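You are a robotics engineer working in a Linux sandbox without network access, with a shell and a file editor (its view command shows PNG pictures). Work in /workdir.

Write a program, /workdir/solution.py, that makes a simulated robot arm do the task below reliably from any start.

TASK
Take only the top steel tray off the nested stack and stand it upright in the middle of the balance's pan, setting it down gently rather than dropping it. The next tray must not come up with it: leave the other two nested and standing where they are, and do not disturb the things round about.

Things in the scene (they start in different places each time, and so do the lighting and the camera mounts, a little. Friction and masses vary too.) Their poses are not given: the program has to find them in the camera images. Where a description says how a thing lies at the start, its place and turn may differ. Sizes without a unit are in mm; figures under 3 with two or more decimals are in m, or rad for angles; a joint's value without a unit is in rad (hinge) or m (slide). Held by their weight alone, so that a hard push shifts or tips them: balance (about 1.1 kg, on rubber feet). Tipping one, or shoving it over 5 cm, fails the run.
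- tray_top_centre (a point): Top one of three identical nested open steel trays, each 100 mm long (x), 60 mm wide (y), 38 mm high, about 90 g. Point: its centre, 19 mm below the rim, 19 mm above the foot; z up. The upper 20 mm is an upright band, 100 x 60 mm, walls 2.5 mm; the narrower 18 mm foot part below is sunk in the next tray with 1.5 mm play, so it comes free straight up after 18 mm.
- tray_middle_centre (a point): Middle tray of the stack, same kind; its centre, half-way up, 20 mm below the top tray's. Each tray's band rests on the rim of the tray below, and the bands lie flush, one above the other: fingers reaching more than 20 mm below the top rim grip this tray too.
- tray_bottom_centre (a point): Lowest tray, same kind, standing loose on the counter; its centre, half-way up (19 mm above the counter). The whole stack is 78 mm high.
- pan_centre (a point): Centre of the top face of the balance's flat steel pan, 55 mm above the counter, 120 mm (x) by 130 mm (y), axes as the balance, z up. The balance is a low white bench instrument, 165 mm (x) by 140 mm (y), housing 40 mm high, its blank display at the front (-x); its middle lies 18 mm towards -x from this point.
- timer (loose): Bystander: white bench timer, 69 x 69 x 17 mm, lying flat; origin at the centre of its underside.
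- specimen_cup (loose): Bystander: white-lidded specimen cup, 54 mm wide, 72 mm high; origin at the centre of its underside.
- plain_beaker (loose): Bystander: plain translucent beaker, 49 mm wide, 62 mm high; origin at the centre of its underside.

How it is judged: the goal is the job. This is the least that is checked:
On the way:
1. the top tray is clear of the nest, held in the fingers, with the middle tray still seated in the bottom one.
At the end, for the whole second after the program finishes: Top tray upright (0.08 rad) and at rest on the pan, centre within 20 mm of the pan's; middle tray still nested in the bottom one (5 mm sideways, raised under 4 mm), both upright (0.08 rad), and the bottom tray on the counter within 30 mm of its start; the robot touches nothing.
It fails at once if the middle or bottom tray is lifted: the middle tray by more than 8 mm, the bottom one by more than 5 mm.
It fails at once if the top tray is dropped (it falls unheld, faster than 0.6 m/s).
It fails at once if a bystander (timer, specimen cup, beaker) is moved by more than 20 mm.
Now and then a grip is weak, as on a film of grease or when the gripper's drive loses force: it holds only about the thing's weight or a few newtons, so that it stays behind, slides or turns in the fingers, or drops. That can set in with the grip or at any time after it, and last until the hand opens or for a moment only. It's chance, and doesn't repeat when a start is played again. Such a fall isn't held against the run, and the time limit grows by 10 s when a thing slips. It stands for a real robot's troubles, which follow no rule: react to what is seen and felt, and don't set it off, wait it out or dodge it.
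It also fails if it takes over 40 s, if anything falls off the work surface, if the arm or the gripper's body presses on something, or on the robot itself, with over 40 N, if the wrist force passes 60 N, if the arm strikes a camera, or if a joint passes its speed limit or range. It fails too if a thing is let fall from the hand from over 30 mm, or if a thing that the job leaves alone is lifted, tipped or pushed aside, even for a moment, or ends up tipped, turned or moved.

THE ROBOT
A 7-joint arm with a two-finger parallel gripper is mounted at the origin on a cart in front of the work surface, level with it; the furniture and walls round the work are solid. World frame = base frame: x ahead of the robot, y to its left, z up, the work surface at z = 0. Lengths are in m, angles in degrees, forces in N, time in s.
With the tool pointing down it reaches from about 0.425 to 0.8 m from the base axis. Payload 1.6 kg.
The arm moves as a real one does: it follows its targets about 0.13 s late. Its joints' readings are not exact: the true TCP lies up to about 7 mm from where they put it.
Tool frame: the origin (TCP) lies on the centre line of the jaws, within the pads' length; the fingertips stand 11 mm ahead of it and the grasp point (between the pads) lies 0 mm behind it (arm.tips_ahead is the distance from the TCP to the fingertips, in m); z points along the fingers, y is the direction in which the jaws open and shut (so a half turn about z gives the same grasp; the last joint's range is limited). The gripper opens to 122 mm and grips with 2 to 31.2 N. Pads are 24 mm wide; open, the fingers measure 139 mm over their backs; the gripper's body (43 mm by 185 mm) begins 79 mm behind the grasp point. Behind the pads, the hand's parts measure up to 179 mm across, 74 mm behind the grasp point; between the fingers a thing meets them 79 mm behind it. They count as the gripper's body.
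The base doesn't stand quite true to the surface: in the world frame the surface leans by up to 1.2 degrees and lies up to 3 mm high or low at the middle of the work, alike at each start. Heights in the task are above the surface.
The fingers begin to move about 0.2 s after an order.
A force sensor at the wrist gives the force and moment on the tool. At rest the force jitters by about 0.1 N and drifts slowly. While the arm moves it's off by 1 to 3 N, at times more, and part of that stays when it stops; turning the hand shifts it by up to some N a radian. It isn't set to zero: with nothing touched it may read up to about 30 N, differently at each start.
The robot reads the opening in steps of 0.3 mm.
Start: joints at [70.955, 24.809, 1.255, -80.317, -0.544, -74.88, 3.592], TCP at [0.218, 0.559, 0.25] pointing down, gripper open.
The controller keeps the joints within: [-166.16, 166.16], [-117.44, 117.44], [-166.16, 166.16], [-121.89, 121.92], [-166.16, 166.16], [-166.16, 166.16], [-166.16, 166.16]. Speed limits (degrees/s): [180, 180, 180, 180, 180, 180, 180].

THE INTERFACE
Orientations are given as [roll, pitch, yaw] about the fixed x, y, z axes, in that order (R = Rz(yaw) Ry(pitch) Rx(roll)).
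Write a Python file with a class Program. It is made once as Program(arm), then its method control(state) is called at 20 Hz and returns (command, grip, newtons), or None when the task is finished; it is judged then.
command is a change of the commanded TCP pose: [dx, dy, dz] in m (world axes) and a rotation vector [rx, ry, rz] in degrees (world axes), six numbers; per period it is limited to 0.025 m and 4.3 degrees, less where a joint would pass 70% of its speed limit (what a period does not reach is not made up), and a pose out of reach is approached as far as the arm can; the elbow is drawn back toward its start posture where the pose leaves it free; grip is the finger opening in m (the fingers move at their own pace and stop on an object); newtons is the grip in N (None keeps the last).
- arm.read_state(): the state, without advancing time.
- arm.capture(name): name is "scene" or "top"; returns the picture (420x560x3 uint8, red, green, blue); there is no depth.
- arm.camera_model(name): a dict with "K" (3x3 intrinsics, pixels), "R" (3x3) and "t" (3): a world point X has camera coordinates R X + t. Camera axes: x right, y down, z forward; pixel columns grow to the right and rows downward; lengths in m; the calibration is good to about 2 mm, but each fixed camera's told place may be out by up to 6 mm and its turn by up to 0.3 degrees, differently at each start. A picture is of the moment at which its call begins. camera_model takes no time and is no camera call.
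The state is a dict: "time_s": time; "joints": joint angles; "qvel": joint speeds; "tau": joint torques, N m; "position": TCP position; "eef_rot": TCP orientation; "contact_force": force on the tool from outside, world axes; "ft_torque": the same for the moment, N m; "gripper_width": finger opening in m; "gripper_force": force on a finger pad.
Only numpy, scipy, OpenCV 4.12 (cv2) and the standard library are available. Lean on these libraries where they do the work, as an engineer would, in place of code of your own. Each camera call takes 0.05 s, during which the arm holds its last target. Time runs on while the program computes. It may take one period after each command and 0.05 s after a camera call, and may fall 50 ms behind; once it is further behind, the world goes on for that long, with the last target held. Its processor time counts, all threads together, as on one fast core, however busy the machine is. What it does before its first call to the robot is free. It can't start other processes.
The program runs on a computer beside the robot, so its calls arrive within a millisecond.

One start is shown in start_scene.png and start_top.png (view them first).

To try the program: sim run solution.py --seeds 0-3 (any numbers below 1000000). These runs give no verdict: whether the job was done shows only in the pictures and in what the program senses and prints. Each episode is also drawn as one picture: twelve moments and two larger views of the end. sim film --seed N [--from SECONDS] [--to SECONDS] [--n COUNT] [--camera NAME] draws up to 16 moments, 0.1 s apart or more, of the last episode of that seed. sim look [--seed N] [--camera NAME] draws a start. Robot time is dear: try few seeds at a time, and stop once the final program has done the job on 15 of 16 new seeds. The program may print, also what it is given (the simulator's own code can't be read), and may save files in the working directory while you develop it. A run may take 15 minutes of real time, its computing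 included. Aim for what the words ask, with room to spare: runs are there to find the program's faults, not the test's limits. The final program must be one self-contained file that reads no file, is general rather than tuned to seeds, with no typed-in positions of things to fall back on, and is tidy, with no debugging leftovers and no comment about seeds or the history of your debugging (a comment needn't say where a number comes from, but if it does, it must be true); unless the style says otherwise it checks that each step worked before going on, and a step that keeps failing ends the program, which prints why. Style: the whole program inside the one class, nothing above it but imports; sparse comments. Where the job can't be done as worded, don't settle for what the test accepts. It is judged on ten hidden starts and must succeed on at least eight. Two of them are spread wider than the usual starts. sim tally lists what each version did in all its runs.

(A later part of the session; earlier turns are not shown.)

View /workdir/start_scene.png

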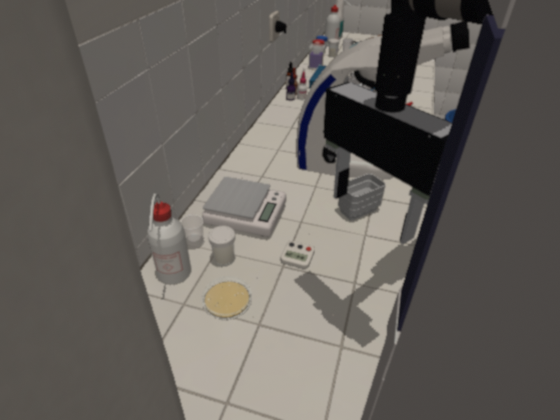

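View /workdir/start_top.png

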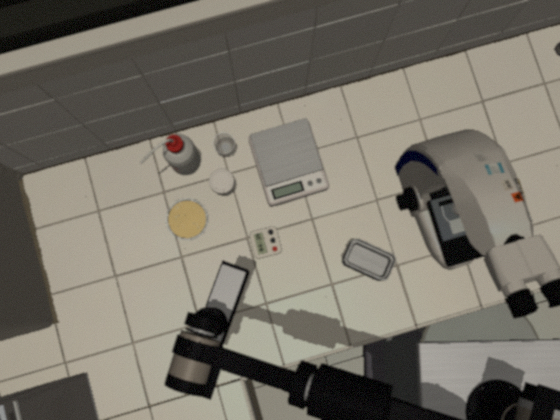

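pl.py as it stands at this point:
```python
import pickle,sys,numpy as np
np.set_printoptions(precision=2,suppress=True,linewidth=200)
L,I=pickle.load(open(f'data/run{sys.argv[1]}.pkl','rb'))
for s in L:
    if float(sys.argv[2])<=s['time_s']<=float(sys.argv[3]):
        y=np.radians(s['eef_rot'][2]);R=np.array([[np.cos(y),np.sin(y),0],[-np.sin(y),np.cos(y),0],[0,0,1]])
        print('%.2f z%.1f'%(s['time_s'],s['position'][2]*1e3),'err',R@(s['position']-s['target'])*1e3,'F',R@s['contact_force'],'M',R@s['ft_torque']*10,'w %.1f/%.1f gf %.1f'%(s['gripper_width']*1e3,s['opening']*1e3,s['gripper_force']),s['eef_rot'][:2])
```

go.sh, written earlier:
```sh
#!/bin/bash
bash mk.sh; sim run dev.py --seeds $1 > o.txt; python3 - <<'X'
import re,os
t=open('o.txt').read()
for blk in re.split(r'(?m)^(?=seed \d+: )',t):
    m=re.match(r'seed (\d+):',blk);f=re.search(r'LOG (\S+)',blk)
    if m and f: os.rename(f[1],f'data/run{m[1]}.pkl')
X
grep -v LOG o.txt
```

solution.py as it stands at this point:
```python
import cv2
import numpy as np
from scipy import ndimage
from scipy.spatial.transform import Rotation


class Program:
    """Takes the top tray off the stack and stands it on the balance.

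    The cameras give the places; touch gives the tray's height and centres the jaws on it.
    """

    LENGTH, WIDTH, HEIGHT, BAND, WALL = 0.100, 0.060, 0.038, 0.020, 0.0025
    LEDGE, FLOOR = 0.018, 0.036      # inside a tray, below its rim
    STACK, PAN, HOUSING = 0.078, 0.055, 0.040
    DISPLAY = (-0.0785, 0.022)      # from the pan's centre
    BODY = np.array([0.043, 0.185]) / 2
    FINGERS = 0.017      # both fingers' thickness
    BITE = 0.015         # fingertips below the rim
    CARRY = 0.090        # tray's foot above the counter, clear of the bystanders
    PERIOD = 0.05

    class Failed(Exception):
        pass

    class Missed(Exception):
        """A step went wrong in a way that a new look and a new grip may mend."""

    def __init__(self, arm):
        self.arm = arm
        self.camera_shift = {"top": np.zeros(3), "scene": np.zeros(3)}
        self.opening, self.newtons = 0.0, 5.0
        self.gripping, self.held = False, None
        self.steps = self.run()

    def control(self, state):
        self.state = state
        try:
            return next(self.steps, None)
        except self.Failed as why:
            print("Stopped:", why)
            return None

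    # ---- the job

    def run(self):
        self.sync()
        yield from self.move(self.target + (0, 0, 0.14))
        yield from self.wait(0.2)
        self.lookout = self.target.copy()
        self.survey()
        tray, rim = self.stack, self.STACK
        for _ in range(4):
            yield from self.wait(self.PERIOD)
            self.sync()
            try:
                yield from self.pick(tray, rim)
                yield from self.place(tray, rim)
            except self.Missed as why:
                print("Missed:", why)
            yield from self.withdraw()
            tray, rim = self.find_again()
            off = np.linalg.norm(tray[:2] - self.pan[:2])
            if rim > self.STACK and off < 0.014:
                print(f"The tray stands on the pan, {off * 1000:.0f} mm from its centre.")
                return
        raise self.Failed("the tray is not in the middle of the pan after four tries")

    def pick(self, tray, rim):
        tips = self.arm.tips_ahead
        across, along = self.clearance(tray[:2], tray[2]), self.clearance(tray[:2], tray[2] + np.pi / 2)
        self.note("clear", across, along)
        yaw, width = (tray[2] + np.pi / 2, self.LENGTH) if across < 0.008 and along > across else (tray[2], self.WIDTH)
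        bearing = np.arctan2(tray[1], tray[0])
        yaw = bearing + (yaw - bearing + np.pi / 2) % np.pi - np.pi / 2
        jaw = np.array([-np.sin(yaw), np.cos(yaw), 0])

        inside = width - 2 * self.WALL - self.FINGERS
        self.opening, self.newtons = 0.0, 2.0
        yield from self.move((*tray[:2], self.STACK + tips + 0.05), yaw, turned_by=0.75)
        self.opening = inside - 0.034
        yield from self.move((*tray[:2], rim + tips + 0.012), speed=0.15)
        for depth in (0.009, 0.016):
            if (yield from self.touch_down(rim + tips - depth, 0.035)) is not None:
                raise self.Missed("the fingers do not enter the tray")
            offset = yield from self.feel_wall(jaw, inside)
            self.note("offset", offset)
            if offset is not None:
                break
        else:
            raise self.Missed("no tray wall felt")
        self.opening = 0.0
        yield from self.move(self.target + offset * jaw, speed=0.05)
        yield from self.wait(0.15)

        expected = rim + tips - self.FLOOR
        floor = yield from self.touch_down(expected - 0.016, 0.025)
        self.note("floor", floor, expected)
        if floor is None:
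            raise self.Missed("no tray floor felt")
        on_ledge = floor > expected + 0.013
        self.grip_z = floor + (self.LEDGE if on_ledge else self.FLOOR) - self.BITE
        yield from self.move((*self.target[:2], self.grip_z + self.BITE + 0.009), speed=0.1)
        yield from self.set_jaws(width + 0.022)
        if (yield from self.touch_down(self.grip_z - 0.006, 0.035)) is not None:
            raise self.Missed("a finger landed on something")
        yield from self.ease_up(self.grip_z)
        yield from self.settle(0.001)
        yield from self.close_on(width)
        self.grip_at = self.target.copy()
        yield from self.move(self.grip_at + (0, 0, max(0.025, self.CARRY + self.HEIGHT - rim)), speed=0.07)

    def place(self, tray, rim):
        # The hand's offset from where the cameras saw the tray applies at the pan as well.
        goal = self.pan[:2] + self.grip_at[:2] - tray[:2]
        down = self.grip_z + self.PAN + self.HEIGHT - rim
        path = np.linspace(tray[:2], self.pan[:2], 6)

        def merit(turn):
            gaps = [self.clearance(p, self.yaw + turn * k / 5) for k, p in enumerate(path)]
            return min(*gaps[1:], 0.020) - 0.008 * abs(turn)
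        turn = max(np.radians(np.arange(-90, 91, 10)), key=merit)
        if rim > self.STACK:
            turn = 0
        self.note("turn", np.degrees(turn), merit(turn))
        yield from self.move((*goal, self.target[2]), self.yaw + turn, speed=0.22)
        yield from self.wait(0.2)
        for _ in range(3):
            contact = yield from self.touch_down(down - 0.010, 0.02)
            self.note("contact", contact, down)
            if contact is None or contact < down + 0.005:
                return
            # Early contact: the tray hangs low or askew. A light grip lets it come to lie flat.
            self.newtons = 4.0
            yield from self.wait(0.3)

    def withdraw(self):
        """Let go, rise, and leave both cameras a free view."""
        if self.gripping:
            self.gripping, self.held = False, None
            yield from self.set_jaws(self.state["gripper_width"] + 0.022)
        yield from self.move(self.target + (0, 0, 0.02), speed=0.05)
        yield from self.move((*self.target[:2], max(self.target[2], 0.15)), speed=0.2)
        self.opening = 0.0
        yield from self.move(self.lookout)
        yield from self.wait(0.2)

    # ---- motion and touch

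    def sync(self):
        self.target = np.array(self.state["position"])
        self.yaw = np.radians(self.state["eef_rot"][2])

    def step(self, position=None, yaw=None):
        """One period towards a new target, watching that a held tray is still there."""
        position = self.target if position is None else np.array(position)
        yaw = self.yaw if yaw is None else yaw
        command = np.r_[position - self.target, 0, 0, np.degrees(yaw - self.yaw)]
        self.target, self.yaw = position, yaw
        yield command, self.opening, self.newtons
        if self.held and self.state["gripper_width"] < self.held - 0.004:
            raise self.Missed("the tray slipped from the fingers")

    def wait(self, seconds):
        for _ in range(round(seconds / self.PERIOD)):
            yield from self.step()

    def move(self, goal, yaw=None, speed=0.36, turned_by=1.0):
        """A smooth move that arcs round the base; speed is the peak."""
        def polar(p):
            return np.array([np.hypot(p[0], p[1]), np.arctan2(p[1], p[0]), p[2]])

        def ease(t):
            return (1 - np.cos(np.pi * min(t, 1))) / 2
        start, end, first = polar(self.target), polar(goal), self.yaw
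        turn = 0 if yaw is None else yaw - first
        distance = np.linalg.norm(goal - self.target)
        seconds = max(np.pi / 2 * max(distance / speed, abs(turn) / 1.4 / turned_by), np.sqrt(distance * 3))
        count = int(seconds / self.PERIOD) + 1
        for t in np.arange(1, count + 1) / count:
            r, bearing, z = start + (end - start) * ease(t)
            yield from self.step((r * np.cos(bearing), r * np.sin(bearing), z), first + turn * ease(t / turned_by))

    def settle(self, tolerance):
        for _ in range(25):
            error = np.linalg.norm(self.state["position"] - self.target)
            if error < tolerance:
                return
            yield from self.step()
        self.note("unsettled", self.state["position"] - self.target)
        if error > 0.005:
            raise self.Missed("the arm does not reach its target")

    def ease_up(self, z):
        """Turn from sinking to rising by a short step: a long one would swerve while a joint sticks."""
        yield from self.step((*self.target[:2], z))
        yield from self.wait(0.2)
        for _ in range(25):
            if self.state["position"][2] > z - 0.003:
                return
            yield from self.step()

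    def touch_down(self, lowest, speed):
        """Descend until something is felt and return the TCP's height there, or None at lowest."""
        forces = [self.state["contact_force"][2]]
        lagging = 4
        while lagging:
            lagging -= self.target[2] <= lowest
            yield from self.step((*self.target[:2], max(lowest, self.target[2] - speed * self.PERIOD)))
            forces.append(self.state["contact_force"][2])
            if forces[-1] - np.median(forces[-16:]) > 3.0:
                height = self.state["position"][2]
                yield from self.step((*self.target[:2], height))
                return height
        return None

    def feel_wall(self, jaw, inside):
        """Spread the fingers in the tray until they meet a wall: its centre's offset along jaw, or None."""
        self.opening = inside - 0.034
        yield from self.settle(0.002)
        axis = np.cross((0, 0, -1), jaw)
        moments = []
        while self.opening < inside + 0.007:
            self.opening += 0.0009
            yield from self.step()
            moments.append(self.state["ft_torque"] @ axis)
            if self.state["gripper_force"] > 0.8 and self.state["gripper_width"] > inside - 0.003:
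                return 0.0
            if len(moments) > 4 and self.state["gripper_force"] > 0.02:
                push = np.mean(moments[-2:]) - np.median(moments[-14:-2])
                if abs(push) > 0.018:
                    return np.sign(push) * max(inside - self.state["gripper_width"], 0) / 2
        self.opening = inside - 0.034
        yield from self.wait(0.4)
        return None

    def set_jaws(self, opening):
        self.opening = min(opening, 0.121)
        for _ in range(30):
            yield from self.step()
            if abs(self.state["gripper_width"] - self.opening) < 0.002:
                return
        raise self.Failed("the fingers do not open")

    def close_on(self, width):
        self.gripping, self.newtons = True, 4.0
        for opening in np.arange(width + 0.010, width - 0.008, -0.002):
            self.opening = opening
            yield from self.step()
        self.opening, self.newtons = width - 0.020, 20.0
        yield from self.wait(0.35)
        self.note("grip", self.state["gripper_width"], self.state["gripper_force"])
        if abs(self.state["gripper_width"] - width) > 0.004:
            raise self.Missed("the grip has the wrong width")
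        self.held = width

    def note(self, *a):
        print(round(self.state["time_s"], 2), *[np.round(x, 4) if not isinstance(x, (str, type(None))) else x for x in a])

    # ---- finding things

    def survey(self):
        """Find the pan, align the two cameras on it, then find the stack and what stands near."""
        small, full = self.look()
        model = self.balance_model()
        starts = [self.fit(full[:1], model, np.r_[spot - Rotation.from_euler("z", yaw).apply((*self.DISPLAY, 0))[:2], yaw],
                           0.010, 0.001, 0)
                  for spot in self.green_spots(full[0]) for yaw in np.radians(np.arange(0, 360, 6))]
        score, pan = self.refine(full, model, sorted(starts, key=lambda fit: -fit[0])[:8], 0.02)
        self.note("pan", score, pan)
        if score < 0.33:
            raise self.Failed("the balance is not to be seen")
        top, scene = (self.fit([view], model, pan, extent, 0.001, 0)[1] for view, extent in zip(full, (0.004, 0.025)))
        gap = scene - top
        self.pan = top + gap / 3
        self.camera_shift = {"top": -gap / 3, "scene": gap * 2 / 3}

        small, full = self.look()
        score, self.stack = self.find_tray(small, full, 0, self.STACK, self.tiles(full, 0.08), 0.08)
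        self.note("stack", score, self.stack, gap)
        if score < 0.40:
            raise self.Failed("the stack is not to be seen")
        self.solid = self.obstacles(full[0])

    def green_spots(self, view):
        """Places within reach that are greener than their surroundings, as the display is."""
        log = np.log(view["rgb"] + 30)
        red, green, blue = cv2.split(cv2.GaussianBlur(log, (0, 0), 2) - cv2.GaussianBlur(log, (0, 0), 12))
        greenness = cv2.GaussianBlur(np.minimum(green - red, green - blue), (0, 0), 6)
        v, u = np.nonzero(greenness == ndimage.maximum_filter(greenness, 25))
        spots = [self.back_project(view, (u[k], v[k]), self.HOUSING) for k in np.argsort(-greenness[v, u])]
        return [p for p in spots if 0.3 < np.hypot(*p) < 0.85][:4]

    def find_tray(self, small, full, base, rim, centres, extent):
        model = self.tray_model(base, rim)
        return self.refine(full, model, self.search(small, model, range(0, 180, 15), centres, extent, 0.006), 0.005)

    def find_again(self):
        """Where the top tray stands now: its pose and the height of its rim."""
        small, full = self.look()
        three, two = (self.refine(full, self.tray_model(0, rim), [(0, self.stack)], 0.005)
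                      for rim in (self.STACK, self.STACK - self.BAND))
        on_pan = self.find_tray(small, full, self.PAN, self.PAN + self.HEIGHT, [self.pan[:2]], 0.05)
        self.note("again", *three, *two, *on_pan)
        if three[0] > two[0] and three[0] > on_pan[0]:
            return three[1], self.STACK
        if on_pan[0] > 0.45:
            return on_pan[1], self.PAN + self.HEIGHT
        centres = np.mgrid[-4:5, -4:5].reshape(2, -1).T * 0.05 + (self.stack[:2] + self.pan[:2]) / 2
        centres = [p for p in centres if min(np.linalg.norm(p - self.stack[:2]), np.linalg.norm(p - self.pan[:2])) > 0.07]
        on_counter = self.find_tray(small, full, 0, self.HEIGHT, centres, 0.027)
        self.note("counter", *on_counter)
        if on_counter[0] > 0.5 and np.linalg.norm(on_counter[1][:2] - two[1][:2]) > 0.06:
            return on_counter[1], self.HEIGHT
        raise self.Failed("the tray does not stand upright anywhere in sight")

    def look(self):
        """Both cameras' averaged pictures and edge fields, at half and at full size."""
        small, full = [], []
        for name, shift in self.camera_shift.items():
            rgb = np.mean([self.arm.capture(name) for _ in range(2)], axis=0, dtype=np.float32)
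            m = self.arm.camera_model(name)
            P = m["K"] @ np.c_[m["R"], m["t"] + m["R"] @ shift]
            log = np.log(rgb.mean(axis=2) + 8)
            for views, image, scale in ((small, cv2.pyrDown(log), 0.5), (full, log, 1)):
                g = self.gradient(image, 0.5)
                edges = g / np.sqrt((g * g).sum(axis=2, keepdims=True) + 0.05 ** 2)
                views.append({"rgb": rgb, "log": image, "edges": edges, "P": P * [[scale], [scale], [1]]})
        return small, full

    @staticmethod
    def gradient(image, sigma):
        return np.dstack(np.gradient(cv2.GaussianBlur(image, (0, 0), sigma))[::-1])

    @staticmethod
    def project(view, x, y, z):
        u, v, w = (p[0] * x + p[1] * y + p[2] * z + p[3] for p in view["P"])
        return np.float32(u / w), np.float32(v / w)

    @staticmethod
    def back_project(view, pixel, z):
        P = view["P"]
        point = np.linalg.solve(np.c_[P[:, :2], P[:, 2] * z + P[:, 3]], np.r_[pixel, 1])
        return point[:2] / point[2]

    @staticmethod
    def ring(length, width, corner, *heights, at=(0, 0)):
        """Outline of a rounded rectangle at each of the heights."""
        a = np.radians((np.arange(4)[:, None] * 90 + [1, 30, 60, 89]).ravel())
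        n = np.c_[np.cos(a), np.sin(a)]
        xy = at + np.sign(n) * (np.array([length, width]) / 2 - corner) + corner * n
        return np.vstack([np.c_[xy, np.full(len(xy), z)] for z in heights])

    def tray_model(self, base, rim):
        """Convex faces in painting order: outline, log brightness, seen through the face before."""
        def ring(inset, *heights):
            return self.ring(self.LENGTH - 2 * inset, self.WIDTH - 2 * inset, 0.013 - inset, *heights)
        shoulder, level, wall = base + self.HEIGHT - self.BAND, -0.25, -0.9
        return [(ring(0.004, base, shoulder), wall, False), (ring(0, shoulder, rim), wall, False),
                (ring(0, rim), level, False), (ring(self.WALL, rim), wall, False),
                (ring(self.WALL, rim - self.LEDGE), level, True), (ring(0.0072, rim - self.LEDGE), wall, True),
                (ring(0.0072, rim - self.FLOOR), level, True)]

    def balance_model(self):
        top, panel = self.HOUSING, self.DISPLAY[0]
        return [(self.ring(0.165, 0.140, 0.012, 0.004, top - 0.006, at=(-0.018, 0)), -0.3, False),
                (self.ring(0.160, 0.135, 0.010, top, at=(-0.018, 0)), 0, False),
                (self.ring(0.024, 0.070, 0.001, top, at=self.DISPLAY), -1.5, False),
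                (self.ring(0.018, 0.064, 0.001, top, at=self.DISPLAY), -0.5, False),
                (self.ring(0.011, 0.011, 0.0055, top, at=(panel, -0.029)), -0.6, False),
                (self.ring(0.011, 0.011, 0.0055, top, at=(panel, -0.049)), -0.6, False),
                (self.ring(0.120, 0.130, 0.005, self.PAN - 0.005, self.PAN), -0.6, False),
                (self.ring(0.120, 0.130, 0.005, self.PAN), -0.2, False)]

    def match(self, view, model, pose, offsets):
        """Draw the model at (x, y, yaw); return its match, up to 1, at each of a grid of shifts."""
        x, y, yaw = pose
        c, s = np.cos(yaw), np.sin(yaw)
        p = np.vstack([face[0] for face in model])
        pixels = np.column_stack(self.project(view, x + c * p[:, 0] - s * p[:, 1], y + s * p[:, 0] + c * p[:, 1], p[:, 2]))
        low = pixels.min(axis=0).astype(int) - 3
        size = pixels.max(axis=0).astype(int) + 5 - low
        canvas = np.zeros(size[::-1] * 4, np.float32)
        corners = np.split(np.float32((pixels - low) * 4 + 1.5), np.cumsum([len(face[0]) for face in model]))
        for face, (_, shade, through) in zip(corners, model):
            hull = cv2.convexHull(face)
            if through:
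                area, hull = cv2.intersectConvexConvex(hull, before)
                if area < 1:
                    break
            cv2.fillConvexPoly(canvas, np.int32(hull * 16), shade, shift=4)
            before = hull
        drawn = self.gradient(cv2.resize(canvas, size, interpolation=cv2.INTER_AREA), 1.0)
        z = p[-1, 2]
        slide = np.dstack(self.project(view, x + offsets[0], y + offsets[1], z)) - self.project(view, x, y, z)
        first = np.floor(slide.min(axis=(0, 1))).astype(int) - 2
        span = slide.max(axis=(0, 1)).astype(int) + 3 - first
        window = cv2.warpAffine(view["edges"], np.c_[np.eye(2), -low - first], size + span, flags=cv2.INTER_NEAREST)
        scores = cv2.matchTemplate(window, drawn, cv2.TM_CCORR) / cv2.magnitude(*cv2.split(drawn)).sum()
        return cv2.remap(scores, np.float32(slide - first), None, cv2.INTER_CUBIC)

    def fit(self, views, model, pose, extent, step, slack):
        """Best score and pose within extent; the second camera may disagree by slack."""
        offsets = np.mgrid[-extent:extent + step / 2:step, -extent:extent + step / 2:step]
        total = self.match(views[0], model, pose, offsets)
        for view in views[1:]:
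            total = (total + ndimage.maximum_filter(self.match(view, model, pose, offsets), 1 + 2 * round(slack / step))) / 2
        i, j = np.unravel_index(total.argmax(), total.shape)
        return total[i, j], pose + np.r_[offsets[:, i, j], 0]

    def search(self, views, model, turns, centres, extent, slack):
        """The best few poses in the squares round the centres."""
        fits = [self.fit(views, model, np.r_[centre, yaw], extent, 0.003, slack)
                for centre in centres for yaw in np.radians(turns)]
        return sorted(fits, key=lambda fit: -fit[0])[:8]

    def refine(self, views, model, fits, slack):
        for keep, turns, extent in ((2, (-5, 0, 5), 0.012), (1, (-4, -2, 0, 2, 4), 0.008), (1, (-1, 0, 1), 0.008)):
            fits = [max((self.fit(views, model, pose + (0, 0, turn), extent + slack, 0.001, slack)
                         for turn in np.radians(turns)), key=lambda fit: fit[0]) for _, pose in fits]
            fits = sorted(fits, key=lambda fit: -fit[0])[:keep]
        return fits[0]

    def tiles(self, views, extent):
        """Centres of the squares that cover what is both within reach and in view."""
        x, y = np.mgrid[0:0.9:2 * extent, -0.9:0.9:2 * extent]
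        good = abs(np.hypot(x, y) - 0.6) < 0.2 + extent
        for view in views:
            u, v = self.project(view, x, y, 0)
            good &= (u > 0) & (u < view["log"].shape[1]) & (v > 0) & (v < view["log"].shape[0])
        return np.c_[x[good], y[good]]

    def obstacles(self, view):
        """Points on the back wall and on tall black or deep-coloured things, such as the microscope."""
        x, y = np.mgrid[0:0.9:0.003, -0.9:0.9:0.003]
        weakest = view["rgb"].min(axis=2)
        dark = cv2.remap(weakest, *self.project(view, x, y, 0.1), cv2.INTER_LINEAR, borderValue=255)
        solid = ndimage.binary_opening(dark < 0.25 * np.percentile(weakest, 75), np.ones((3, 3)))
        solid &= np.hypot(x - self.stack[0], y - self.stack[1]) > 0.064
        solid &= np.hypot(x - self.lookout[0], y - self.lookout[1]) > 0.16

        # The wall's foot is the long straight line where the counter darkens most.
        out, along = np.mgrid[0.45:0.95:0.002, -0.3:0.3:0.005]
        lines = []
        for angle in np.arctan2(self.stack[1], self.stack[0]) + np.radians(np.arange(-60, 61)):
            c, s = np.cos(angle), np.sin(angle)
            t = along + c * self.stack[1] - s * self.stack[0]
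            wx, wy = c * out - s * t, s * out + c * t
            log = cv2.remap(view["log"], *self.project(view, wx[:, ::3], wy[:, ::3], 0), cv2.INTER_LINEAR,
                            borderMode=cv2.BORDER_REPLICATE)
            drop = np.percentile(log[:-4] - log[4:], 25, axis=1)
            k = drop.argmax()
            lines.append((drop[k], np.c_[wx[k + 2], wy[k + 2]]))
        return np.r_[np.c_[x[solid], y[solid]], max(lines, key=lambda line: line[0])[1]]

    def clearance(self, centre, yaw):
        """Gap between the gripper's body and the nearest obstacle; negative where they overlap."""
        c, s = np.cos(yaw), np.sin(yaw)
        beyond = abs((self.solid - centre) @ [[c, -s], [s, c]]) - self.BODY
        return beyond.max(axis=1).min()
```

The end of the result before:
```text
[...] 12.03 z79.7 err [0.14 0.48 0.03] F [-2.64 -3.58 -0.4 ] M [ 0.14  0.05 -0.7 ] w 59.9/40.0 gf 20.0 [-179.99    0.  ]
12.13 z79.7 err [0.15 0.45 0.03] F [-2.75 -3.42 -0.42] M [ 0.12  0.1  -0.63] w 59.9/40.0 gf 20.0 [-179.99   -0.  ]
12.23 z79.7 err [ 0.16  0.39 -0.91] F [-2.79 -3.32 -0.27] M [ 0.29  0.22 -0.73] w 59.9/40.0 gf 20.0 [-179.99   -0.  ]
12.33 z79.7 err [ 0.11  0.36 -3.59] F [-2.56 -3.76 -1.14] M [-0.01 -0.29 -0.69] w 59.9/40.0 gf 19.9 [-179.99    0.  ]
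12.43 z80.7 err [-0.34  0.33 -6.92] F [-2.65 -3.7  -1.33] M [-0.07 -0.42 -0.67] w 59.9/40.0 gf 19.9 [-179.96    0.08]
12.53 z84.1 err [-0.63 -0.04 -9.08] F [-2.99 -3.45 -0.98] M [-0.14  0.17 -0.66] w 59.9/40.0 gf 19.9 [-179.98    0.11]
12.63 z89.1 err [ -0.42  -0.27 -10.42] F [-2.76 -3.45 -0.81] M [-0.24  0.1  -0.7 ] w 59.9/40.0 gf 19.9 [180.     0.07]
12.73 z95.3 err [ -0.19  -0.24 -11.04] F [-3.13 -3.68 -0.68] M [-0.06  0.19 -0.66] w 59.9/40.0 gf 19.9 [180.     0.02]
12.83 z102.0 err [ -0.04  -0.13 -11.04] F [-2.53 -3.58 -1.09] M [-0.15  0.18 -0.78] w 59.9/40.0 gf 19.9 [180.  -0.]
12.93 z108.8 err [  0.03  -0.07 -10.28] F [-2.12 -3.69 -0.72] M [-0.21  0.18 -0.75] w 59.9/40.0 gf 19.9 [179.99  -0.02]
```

```bash
cd /workdir; python3 pl.py 7 12.9 14.5 | cut -c1-120
```

View /workdir/pics/film_33_123.png

```text
12.94 z79.0 err [-0.11  0.15 -0.02] F [-3.45 -0.14  2.13] M [0.03 0.71 0.3 ] w 68.0/56.0 gf 0.0 [-179.98    0.02]
12.99 z78.9 err [-0.25  0.7  -0.07] F [-3.46 -0.3   1.85] M [-0.01  0.83  0.32] w 65.4/54.0 gf 0.1 [-179.88    0.06]
13.04 z78.9 err [-0.46  1.27 -0.1 ] F [-3.68 -0.16  1.78] M [0.08 0.65 0.3 ] w 63.2/40.0 gf 0.1 [-179.77    0.1 ]
13.09 z78.9 err [-0.69  1.68 -0.08] F [-3.6  -0.16  2.07] M [-0.05  0.71  0.35] w 61.2/40.0 gf 0.1 [-179.69    0.13]
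13.14 z78.9 err [-0.81  1.74 -0.07] F [-3.61 -0.3   1.91] M [-0.13  0.78  0.24] w 59.9/40.0 gf 20.0 [-179.67    0.15]
13.19 z79.0 err [-0.79  1.72 -0.05] F [-3.68 -0.34  1.76] M [-0.23  0.93  0.36] w 59.9/40.0 gf 20.0 [-179.67    0.15]
13.24 z78.9 err [-0.77  1.78 -0.07] F [-3.68 -0.34  1.97] M [-0.22  0.77  0.37] w 59.9/40.0 gf 20.0 [-179.67    0.15]
13.29 z78.9 err [-0.79  1.77 -0.07] F [-3.65 -0.37  2.  ] M [-0.21  0.8   0.36] w 59.9/40.0 gf 20.0 [-179.67    0.15]
13.34 z79.0 err [-0.59  1.21 -0.  ] F [-4.15 -0.54  1.52] M [-0.3   0.8   0.28] w 59.9/40.0 gf 6.8 [-179.77    0.1 ]
13.39 z78.9 err [-0.43  0.84 -0.35] F [-3.88 -0.14  1.66] M [-0.27  0.91  0.28] w 59.9/40.0 gf 4.5 [-179.85    0.08]
13.44 z78.9 err [-0.4   0.78 -1.02] F [-3.75 -0.35  1.69] M [-0.24  0.91  0.3 ] w 59.9/40.0 gf 4.3 [-179.86    0.07]
13.49 z78.9 err [-0.38  0.77 -2.15] F [-3.72 -0.28  1.68] M [-0.19  0.79  0.26] w 59.9/40.0 gf 4.2 [-179.86    0.07]
13.54 z79.0 err [-0.36  0.73 -3.61] F [-3.88 -0.18  1.22] M [0.   0.86 0.34] w 59.9/40.0 gf 4.2 [-179.85    0.07]
13.59 z79.5 err [-0.29  0.69 -5.14] F [-3.81 -0.3   1.02] M [0.09 0.82 0.3 ] w 59.9/40.0 gf 4.2 [-179.86    0.06]
13.64 z80.5 err [-0.29  0.69 -6.41] F [-3.82 -0.04  1.2 ] M [0.   0.75 0.33] w 59.9/40.0 gf 4.2 [-179.86    0.07]
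13.69 z82.1 err [-0.4  0.7 -7.5] F [-3.91 -0.07  1.23] M [0.03 0.74 0.3 ] w 59.9/40.0 gf 4.2 [-179.86    0.08]
13.74 z84.0 err [-0.47  0.72 -8.5 ] F [-4.11 -0.27  1.02] M [0.01 0.74 0.26] w 59.9/40.0 gf 4.2 [-179.85    0.09]
13.79 z86.3 err [-0.52  0.86 -9.36] F [-3.8  -0.15  1.78] M [0.5  0.86 0.34] w 59.9/40.0 gf 4.2 [-179.84    0.1 ]
13.84 z88.9 err [ -0.43   0.69 -10.06] F [-3.66  0.1   1.06] M [0.38 0.83 0.31] w 59.9/40.0 gf 4.2 [-179.88    0.09]
13.89 z91.9 err [ -0.52   0.19 -10.44] F [-3.13 -1.53  7.15] M [1.99 0.24 0.45] w 56.7/40.0 gf 7.7 [-179.97    0.1 ]
13.94 z95.7 err [ 0.11 -1.98 -6.58] F [-3.39 -0.29  1.89] M [-0.13  0.68  0.35] w 46.0/68.0 gf 0.0 [179.62  -0.07]
13.99 z99.0 err [ 0.3  -2.12 -3.32] F [-3.32 -0.52  1.41] M [-0.38  0.58  0.31] w 42.1/68.0 gf 0.0 [179.6   -0.07]
14.04 z101.4 err [-0.01 -1.16 -0.89] F [-4.17  0.13  2.01] M [-0.11  0.86  0.32] w 40.8/68.0 gf 0.0 [179.74   0.01]
14.09 z102.6 err [-0.17 -0.89  0.31] F [-3.71 -0.43  2.21] M [-0.22  0.79  0.36] w 40.2/68.0 gf 0.0 [179.78   0.04]
14.14 z102.8 err [-0.29 -0.82  0.49] F [-3.72 -0.42  2.1 ] M [-0.22  0.8   0.35] w 40.2/68.0 gf 0.0 [179.81   0.04]
14.19 z102.6 err [-0.35 -0.69  0.3 ] F [-3.75 -0.34  1.98] M [-0.14  0.8   0.37] w 44.4/68.0 gf 0.0 [179.84   0.04]
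14.24 z102.6 err [-0.45 -0.59  0.34] F [-3.69 -0.16  1.99] M [-0.18  0.8   0.35] w 52.2/68.0 gf 0.0 [179.86   0.06]
14.29 z102.7 err [-0.3  -0.54  0.42] F [-3.86 -0.33  2.16] M [-0.25  0.92  0.39] w 61.2/68.0 gf 0.0 [179.86   0.05]
14.34 z102.6 err [ 0.04 -0.4   0.25] F [-3.88 -0.36  1.8 ] M [-0.18  0.87  0.36] w 65.4/68.0 gf 0.0 [179.88   0.03]
14.39 z102.6 err [ 0.4  -0.28 -0.04] F [-3.57 -0.34  1.87] M [-0.19  0.81  0.44] w 67.1/68.0 gf 0.0 [179.89   0.01]
14.44 z102.7 err [ 0.48 -0.23 -0.79] F [-3.8  -0.4   1.95] M [-0.28  0.81  0.33] w 67.7/68.0 gf 0.0 [179.9    0.01]
14.49 z102.6 err [ 0.41 -0.06 -2.26] F [-3.86 -0.16  1.76] M [-0.21  0.86  0.41] w 68.0/68.0 gf 0.0 [179.93   0.02]
```

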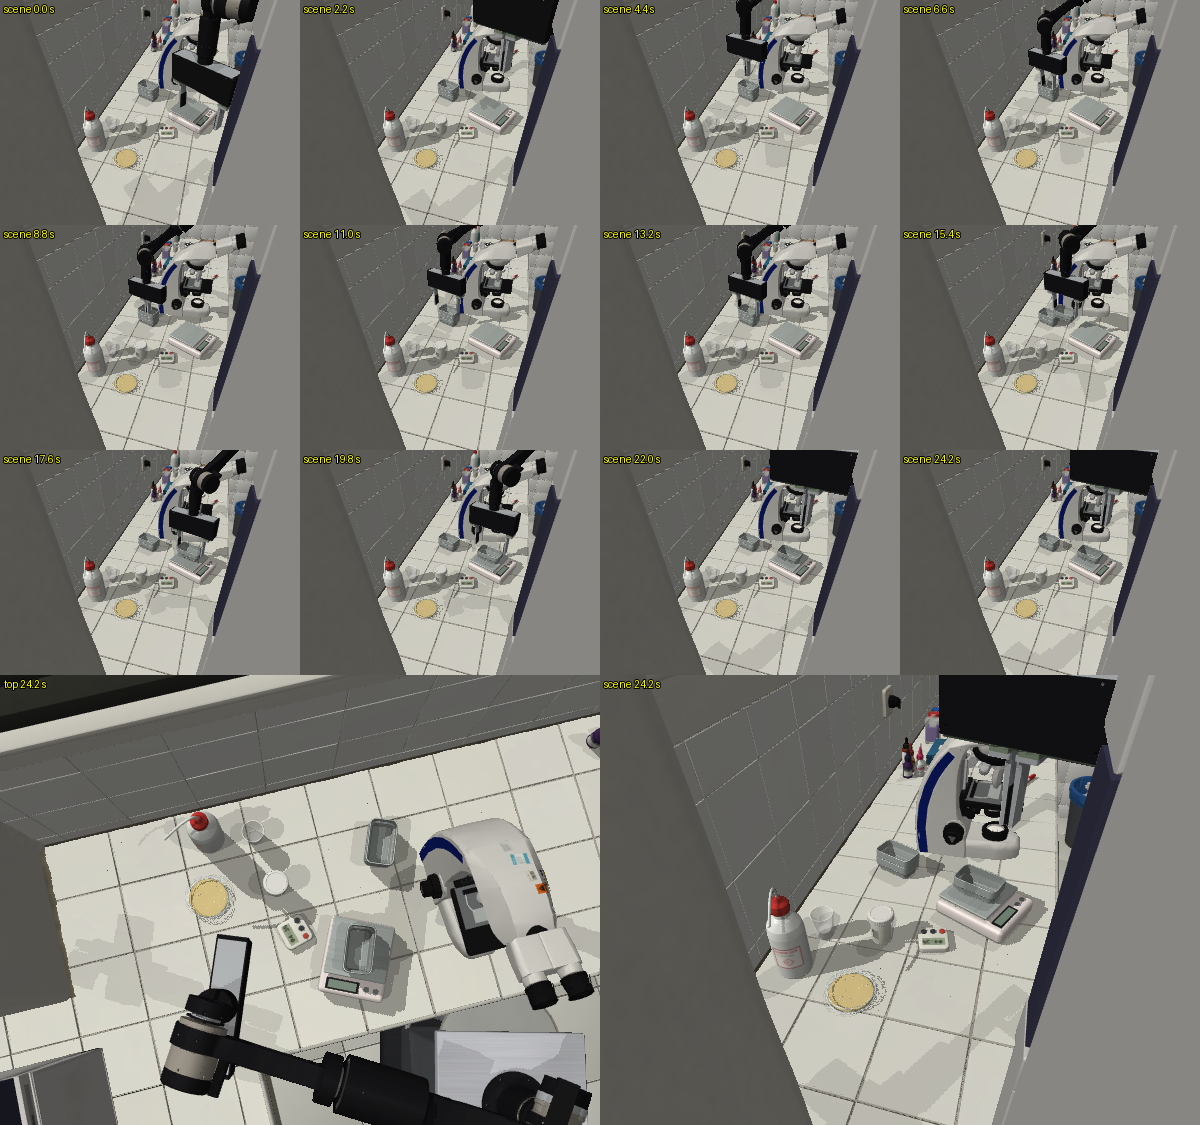

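```bash
cd /workdir; python3 - <<'E'
exec(open('ed.py').read())
sub("    def run(self):","    def pick(",'''    def run(self):
        self.sync()
        yield from self.move(self.target + (0, 0, 0.14))
        yield from self.wait(0.2)
        self.lookout = self.target.copy()
        self.survey()
        yield from self.wait(0.2)
        self.sync()
        tray, rim = self.stack, self.STACK
        for _ in range(3):
            try:
                yield from self.pick(tray, rim)
                yield from self.place(tray, rim)
            except self.Missed as why:
                print("Missed:", why)
            yield from self.withdraw()
            tray, rim = self.find_again()
            off = np.linalg.norm(tray[:2] - self.pan[:2])
            if rim > self.STACK and off < 0.016:
                print(f"The tray stands on the pan, {off * 1000:.0f} mm from its centre.")
                return
        raise self.Failed("the tray is not in the middle of the pan after three tries")

''')
sub("        yield from self.set_jaws(width + 0.022)\n        if (yield","    def place(",'''        yield from self.take_hold(width)
        yield from self.move((*self.target[:2], self.grip_z + max(0.025, self.CARRY + self.HEIGHT - rim)), speed=0.09)

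    def take_hold(self, width):
        """Grip the band and try a short lift; if the grip feels weak, put the tray back and grip anew."""
        for _ in range(3):
            yield from self.set_jaws(width + 0.022)
            if (yield from self.touch_down(self.grip_z - 0.006, 0.035)) is not None:
                raise self.Missed("a finger landed on something")
            yield from self.ease_up(self.grip_z)
            yield from self.settle(0.001)
            yield from self.close_on(width)
            yield from self.move(self.target + (0, 0, 0.008), speed=0.05)
            yield from self.wait(0.15)
            if self.state["gripper_force"] > 0.7 * self.GRIP:
                self.held = width
                return
            print("The grip is weak; gripping again.")
            yield from self.touch_down(self.grip_z, 0.02)
        raise self.Missed("the grip stays weak")

''')
rep("self.grip_at[:2]","self.target[:2]")
rep("        self.held = width\n\n    def note","\n    def note")
rep("width - 0.020, 20.0","width - 0.020, self.GRIP")
rep("    PERIOD = 0.05\n","    GRIP, FULL_GRIP = 20.0, 31.0\n    PERIOD = 0.05\n")
rep('''            raise self.Missed("the tray slipped from the fingers")
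''','''            raise self.Missed("the tray slipped from the fingers")
        if self.held and self.state["gripper_force"] < 0.7 * self.newtons:
            self.newtons = self.FULL_GRIP
''')
rep("            self.newtons = 4.0\n            yield from self.wait(0.3)","            self.held, self.newtons = None, 4.0\n            yield from self.wait(0.3)")
rep('''        if error > 0.005:
''','''        if error > 0.005:
            self.sync()
''')
rep('''        self.pan = top + gap / 3
        self.camera_shift = {"top": -gap / 3, "scene": gap * 2 / 3}

        small, full = self.look()
        score, self.stack =''','''        # Along the scene camera's line of sight the gap mostly reflects the counter's unknown height.
        side = np.cross((0, 0, 1), top - full[1]["eye"])
        correction = side * (gap @ side) / (side @ side) / 2
        self.pan = top + correction
        self.camera_shift = {"top": -correction, "scene": gap - correction}

        small, full = self.look()
        self.before = full
        score, self.stack =''')
rep('''views.append({"rgb": rgb, "log": image, "edges": edges, "P": P * [[scale], [scale], [1]]})''','''views.append({"rgb": rgb, "log": image, "edges": edges, "eye": -m["R"].T @ m["t"],
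                              "P": P * [[scale], [scale], [1]]})''')
sub("    def find_again(","    def look(",'''    def find_again(self):
        """Where the top tray stands now: its pose and the height of its rim."""
        small, full = self.look()

        def newcomer(base, centres, extent):
            rim = base + self.HEIGHT
            score, pose = self.find_tray(small, full, base, rim, centres, extent)
            earlier, _ = self.fit(self.before, self.tray_model(base, rim), pose, 0.005, 0.001, 0.005)
            self.note("new", base, score, earlier, pose)
            return (pose, rim) if score > max(0.35, earlier + 0.18) else None
        (three, stack), (two, rest) = (self.refine(full, self.tray_model(0, rim), [(0, self.stack)], 0.005)
                                       for rim in (self.STACK, self.STACK - self.BAND))
        self.note("again", three, two, (rest - self.stack) * [1000, 1000, 57])
        if max(three, two) < 0.35:
            raise self.Failed("the stack no longer stands where it did")
        found = newcomer(self.PAN, [self.pan[:2]], 0.05)
        if not found and three > two:
            found = stack, self.STACK
        if not found:
            grid = np.mgrid[-4:5, -4:5].reshape(2, -1).T * 0.05 + (rest[:2] + self.pan[:2]) / 2
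            found = newcomer(0, [p for p in grid if np.linalg.norm(p - [rest[:2], self.pan[:2]], axis=1).min() > 0.08], 0.027)
        if not found:
            raise self.Failed("the tray does not stand upright anywhere in sight")
        return found

''')
save()
E
bash go.sh 7-14
```

```text
seed 7: ran (23.92 s, 1.32 s of it while the program computed)
  peaks (forces smoothed over 0.04 s; joint_speed as a share of its limit): {'wrist_N': 5.85, 'joint_speed': 0.31}
  printed:
    0.85 pan 0.6733 [0.2829 0.3389 0.2793]
    0.85 stack 0.8881 [0.596  0.322  1.7628] [-0.011  0.014  0.   ]
    2.62 clear 0.03 0.0506
    7.88 offset -0.0028
    9.18 floor 0.058 0.053
    13.38 grip 0.0599 19.9689
    14.57 turn 0.0 0.02
    19.23 contact 0.0895 0.094
    22.27 again 0.6022 0.889 [-2.     -2.      0.9948]
    22.27 new 0.055 0.7931 0.005 [0.2807 0.336  1.7628]
    The tray stands on the pan, 2 mm from its centre.
seed 8: ran (23.22 s, 1.17 s of it while the program computed)
  peaks (forces smoothed over 0.04 s; joint_speed as a share of its limit): {'wrist_N': 15.21, 'joint_speed': 0.39}
  printed:
    0.85 pan 0.6999 [0.5617 0.366  6.1959]
    0.85 stack 0.7794 [0.315 0.32  1.85 ] [0.006 0.003 0.   ]
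    2.46 clear 0.0713 0.0573
    7.41 offset 0.0
    8.91 floor 0.0534 0.053
    12.91 grip 0.0599 19.9506
    14.11 turn 0.0 0.02
    17.96 contact 0.0939 0.0894
    21.56 again 0.534 0.7687 [0. 0. 0.]
    21.56 new 0.055 0.8704 0.0169 [0.5634 0.368  1.8675]
    The tray stands on the pan, 0 mm from its centre.
seed 9: ran (24.15 s, 1.55 s of it while the program computed)
  peaks (forces smoothed over 0.04 s; joint_speed as a share of its limit): {'wrist_N': 10.65, 'joint_speed': 0.32}
  printed:
    0.85 pan 0.6381 [0.317  0.3689 0.3491]
    0.85 stack 0.7847 [0.49   0.294  2.2689] [-0.013  0.009  0.   ]
    2.8 clear 0.0079 0.0049
    9.1 offset -0.001
    10.55 floor 0.0561 0.053
    14.6 grip 0.0599 19.9833
    15.8 turn 0.0 0.02
    19.45 contact 0.0901 0.0921
    22.45 again 0.557 0.7969 [-1.     -1.      0.9948]
    22.45 new 0.055 0.7573 0.0238 [0.3085 0.3684 2.2515]
    The tray stands on the pan, 4 mm from its centre.
seed 10: ran (22.7 s, 1.45 s of it while the program computed)
  peaks (forces smoothed over 0.04 s; joint_speed as a share of its limit): {'wrist_N': 12.09, 'joint_speed': 0.24}
  printed:
    0.85 pan 0.6551 [0.5078 0.4378 0.2793]
    0.85 stack 0.7134 [0.359  0.254  0.0698] [-0.002  0.002  0.   ]
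    2.72 clear 0.031 0.0251
    7.12 offset -0.0068
    8.77 floor 0.0537 0.053
    12.77 grip 0.0599 19.9997
    13.97 turn -40.0 0.0135
    17.67 contact 0.0941 0.0897
    21.02 again 0.598 0.7202 [0. 0. 0.]
    21.02 new 0.055 0.6526 0.0283 [0.5056 0.4397 2.5133]
    The tray stands on the pan, 3 mm from its centre.
seed 11: ran (25.65 s, 1.05 s of it while the program computed)
  peaks (forces smoothed over 0.04 s; joint_speed as a share of its limit): {'wrist_N': 6.56, 'joint_speed': 0.24}
  printed:
    0.85 pan 0.5344 [0.6126 0.2792 5.9865]
    0.85 stack 0.5887 [0.426  0.347  1.3439] [0.004 0.001 0.   ]
    2.34 clear 0.0917 0.0363
    6.24 offset -0.0101
    7.89 floor 0.0556 0.053
    11.94 grip 0.0599 8.5852
    The grip is weak; gripping again.
    15.29 grip 0.0599 19.981
    16.49 turn -20.0 0.0172
    19.99 contact 0.0946 0.0916
    23.99 again 0.4146 0.5744 [0. 1. 0.]
    23.99 new 0.055 0.6804 -0.0038 [0.6142 0.2813 0.9948]
    The tray stands on the pan, 1 mm from its centre.
seed 12: ran (22.06 s, 1.61 s of it while the program computed)
  peaks (forces smoothed over 0.04 s; joint_speed as a share of its limit): {'wrist_N': 6.65, 'joint_speed': 0.26}
  printed:
    0.85 pan 0.6647 [0.3829 0.3069 5.9865]
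    0.85 stack 0.8105 [0.436 0.473 0.576] [-0.002  0.     0.   ]
    2.9 clear 0.1259 0.1158
    6.7 offset -0.0091
    8.25 floor 0.0568 0.053
    12.4 grip 0.0599 19.9367
    13.6 turn 30.0 0.0158
    17.1 contact 0.0909 0.0928
    20.4 again 0.4794 0.7828 [-1.     -1.     -0.9948]
    20.4 new 0.055 0.7818 -0.0029 [0.382  0.3066 1.0821]
    The tray stands on the pan, 0 mm from its centre.
seed 13: ran (22.9 s, 1.35 s of it while the program computed)
  peaks (forces smoothed over 0.04 s; joint_speed as a share of its limit): {'wrist_N': 7.27, 'joint_speed': 0.27}
  printed:
    0.85 pan 0.6762 [0.4075 0.3015 5.8992]
    0.85 stack 0.8159 [ 0.556   0.409  -0.0873] [-0.009  0.004  0.   ]
    2.65 clear 0.0715 0.0387
    7.45 offset -0.0043
    8.85 floor 0.058 0.053
    13.05 grip 0.0599 19.9995
    14.25 turn -20.0 0.0165
    17.9 contact 0.0911 0.094
    21.25 again 0.5102 0.8188 [-1.  0.  0.]
    21.25 new 0.055 0.6915 0.0019 [0.4024 0.3032 2.6878]
    The tray stands on the pan, 3 mm from its centre.
seed 14: ran (23.02 s, 1.07 s of it while the program computed)
  peaks (forces smoothed over 0.04 s; joint_speed as a share of its limit): {'wrist_N': 8.15, 'joint_speed': 0.3}
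  printed:
    0.85 pan 0.5662 [0.345  0.295  0.2094]
    0.85 stack 0.7157 [0.527  0.445  1.7104] [-0.001  0.009  0.   ]
    2.39 clear 0.0596 0.115
    7.34 offset -0.002
    8.69 floor 0.0578 0.053
    12.89 grip 0.0599 19.9759
    14.09 turn 0.0 0.02
    18.14 contact 0.0901 0.0938
    21.39 again 0.4647 0.6856 [-1.     -1.      0.9948]
    21.39 new 0.055 0.6242 0.0291 [0.3529 0.2943 1.7104]
    The tray stands on the pan, 7 mm from its centre.
seed 7 drawn, picture: /workdir/pics/film_41_7.png
seed 8 drawn, picture: /workdir/pics/film_41_8.png
seed 9 drawn, picture: /workdir/pics/film_41_9.png
seed 10 drawn, picture: /workdir/pics/film_41_10.png
seed 11 drawn, picture: /workdir/pics/film_41_11.png
seed 12 drawn, picture: /workdir/pics/film_41_12.png
seed 13 drawn, picture: /workdir/pics/film_41_13.png
seed 14 drawn, picture: /workdir/pics/film_41_14.png
8 run
```

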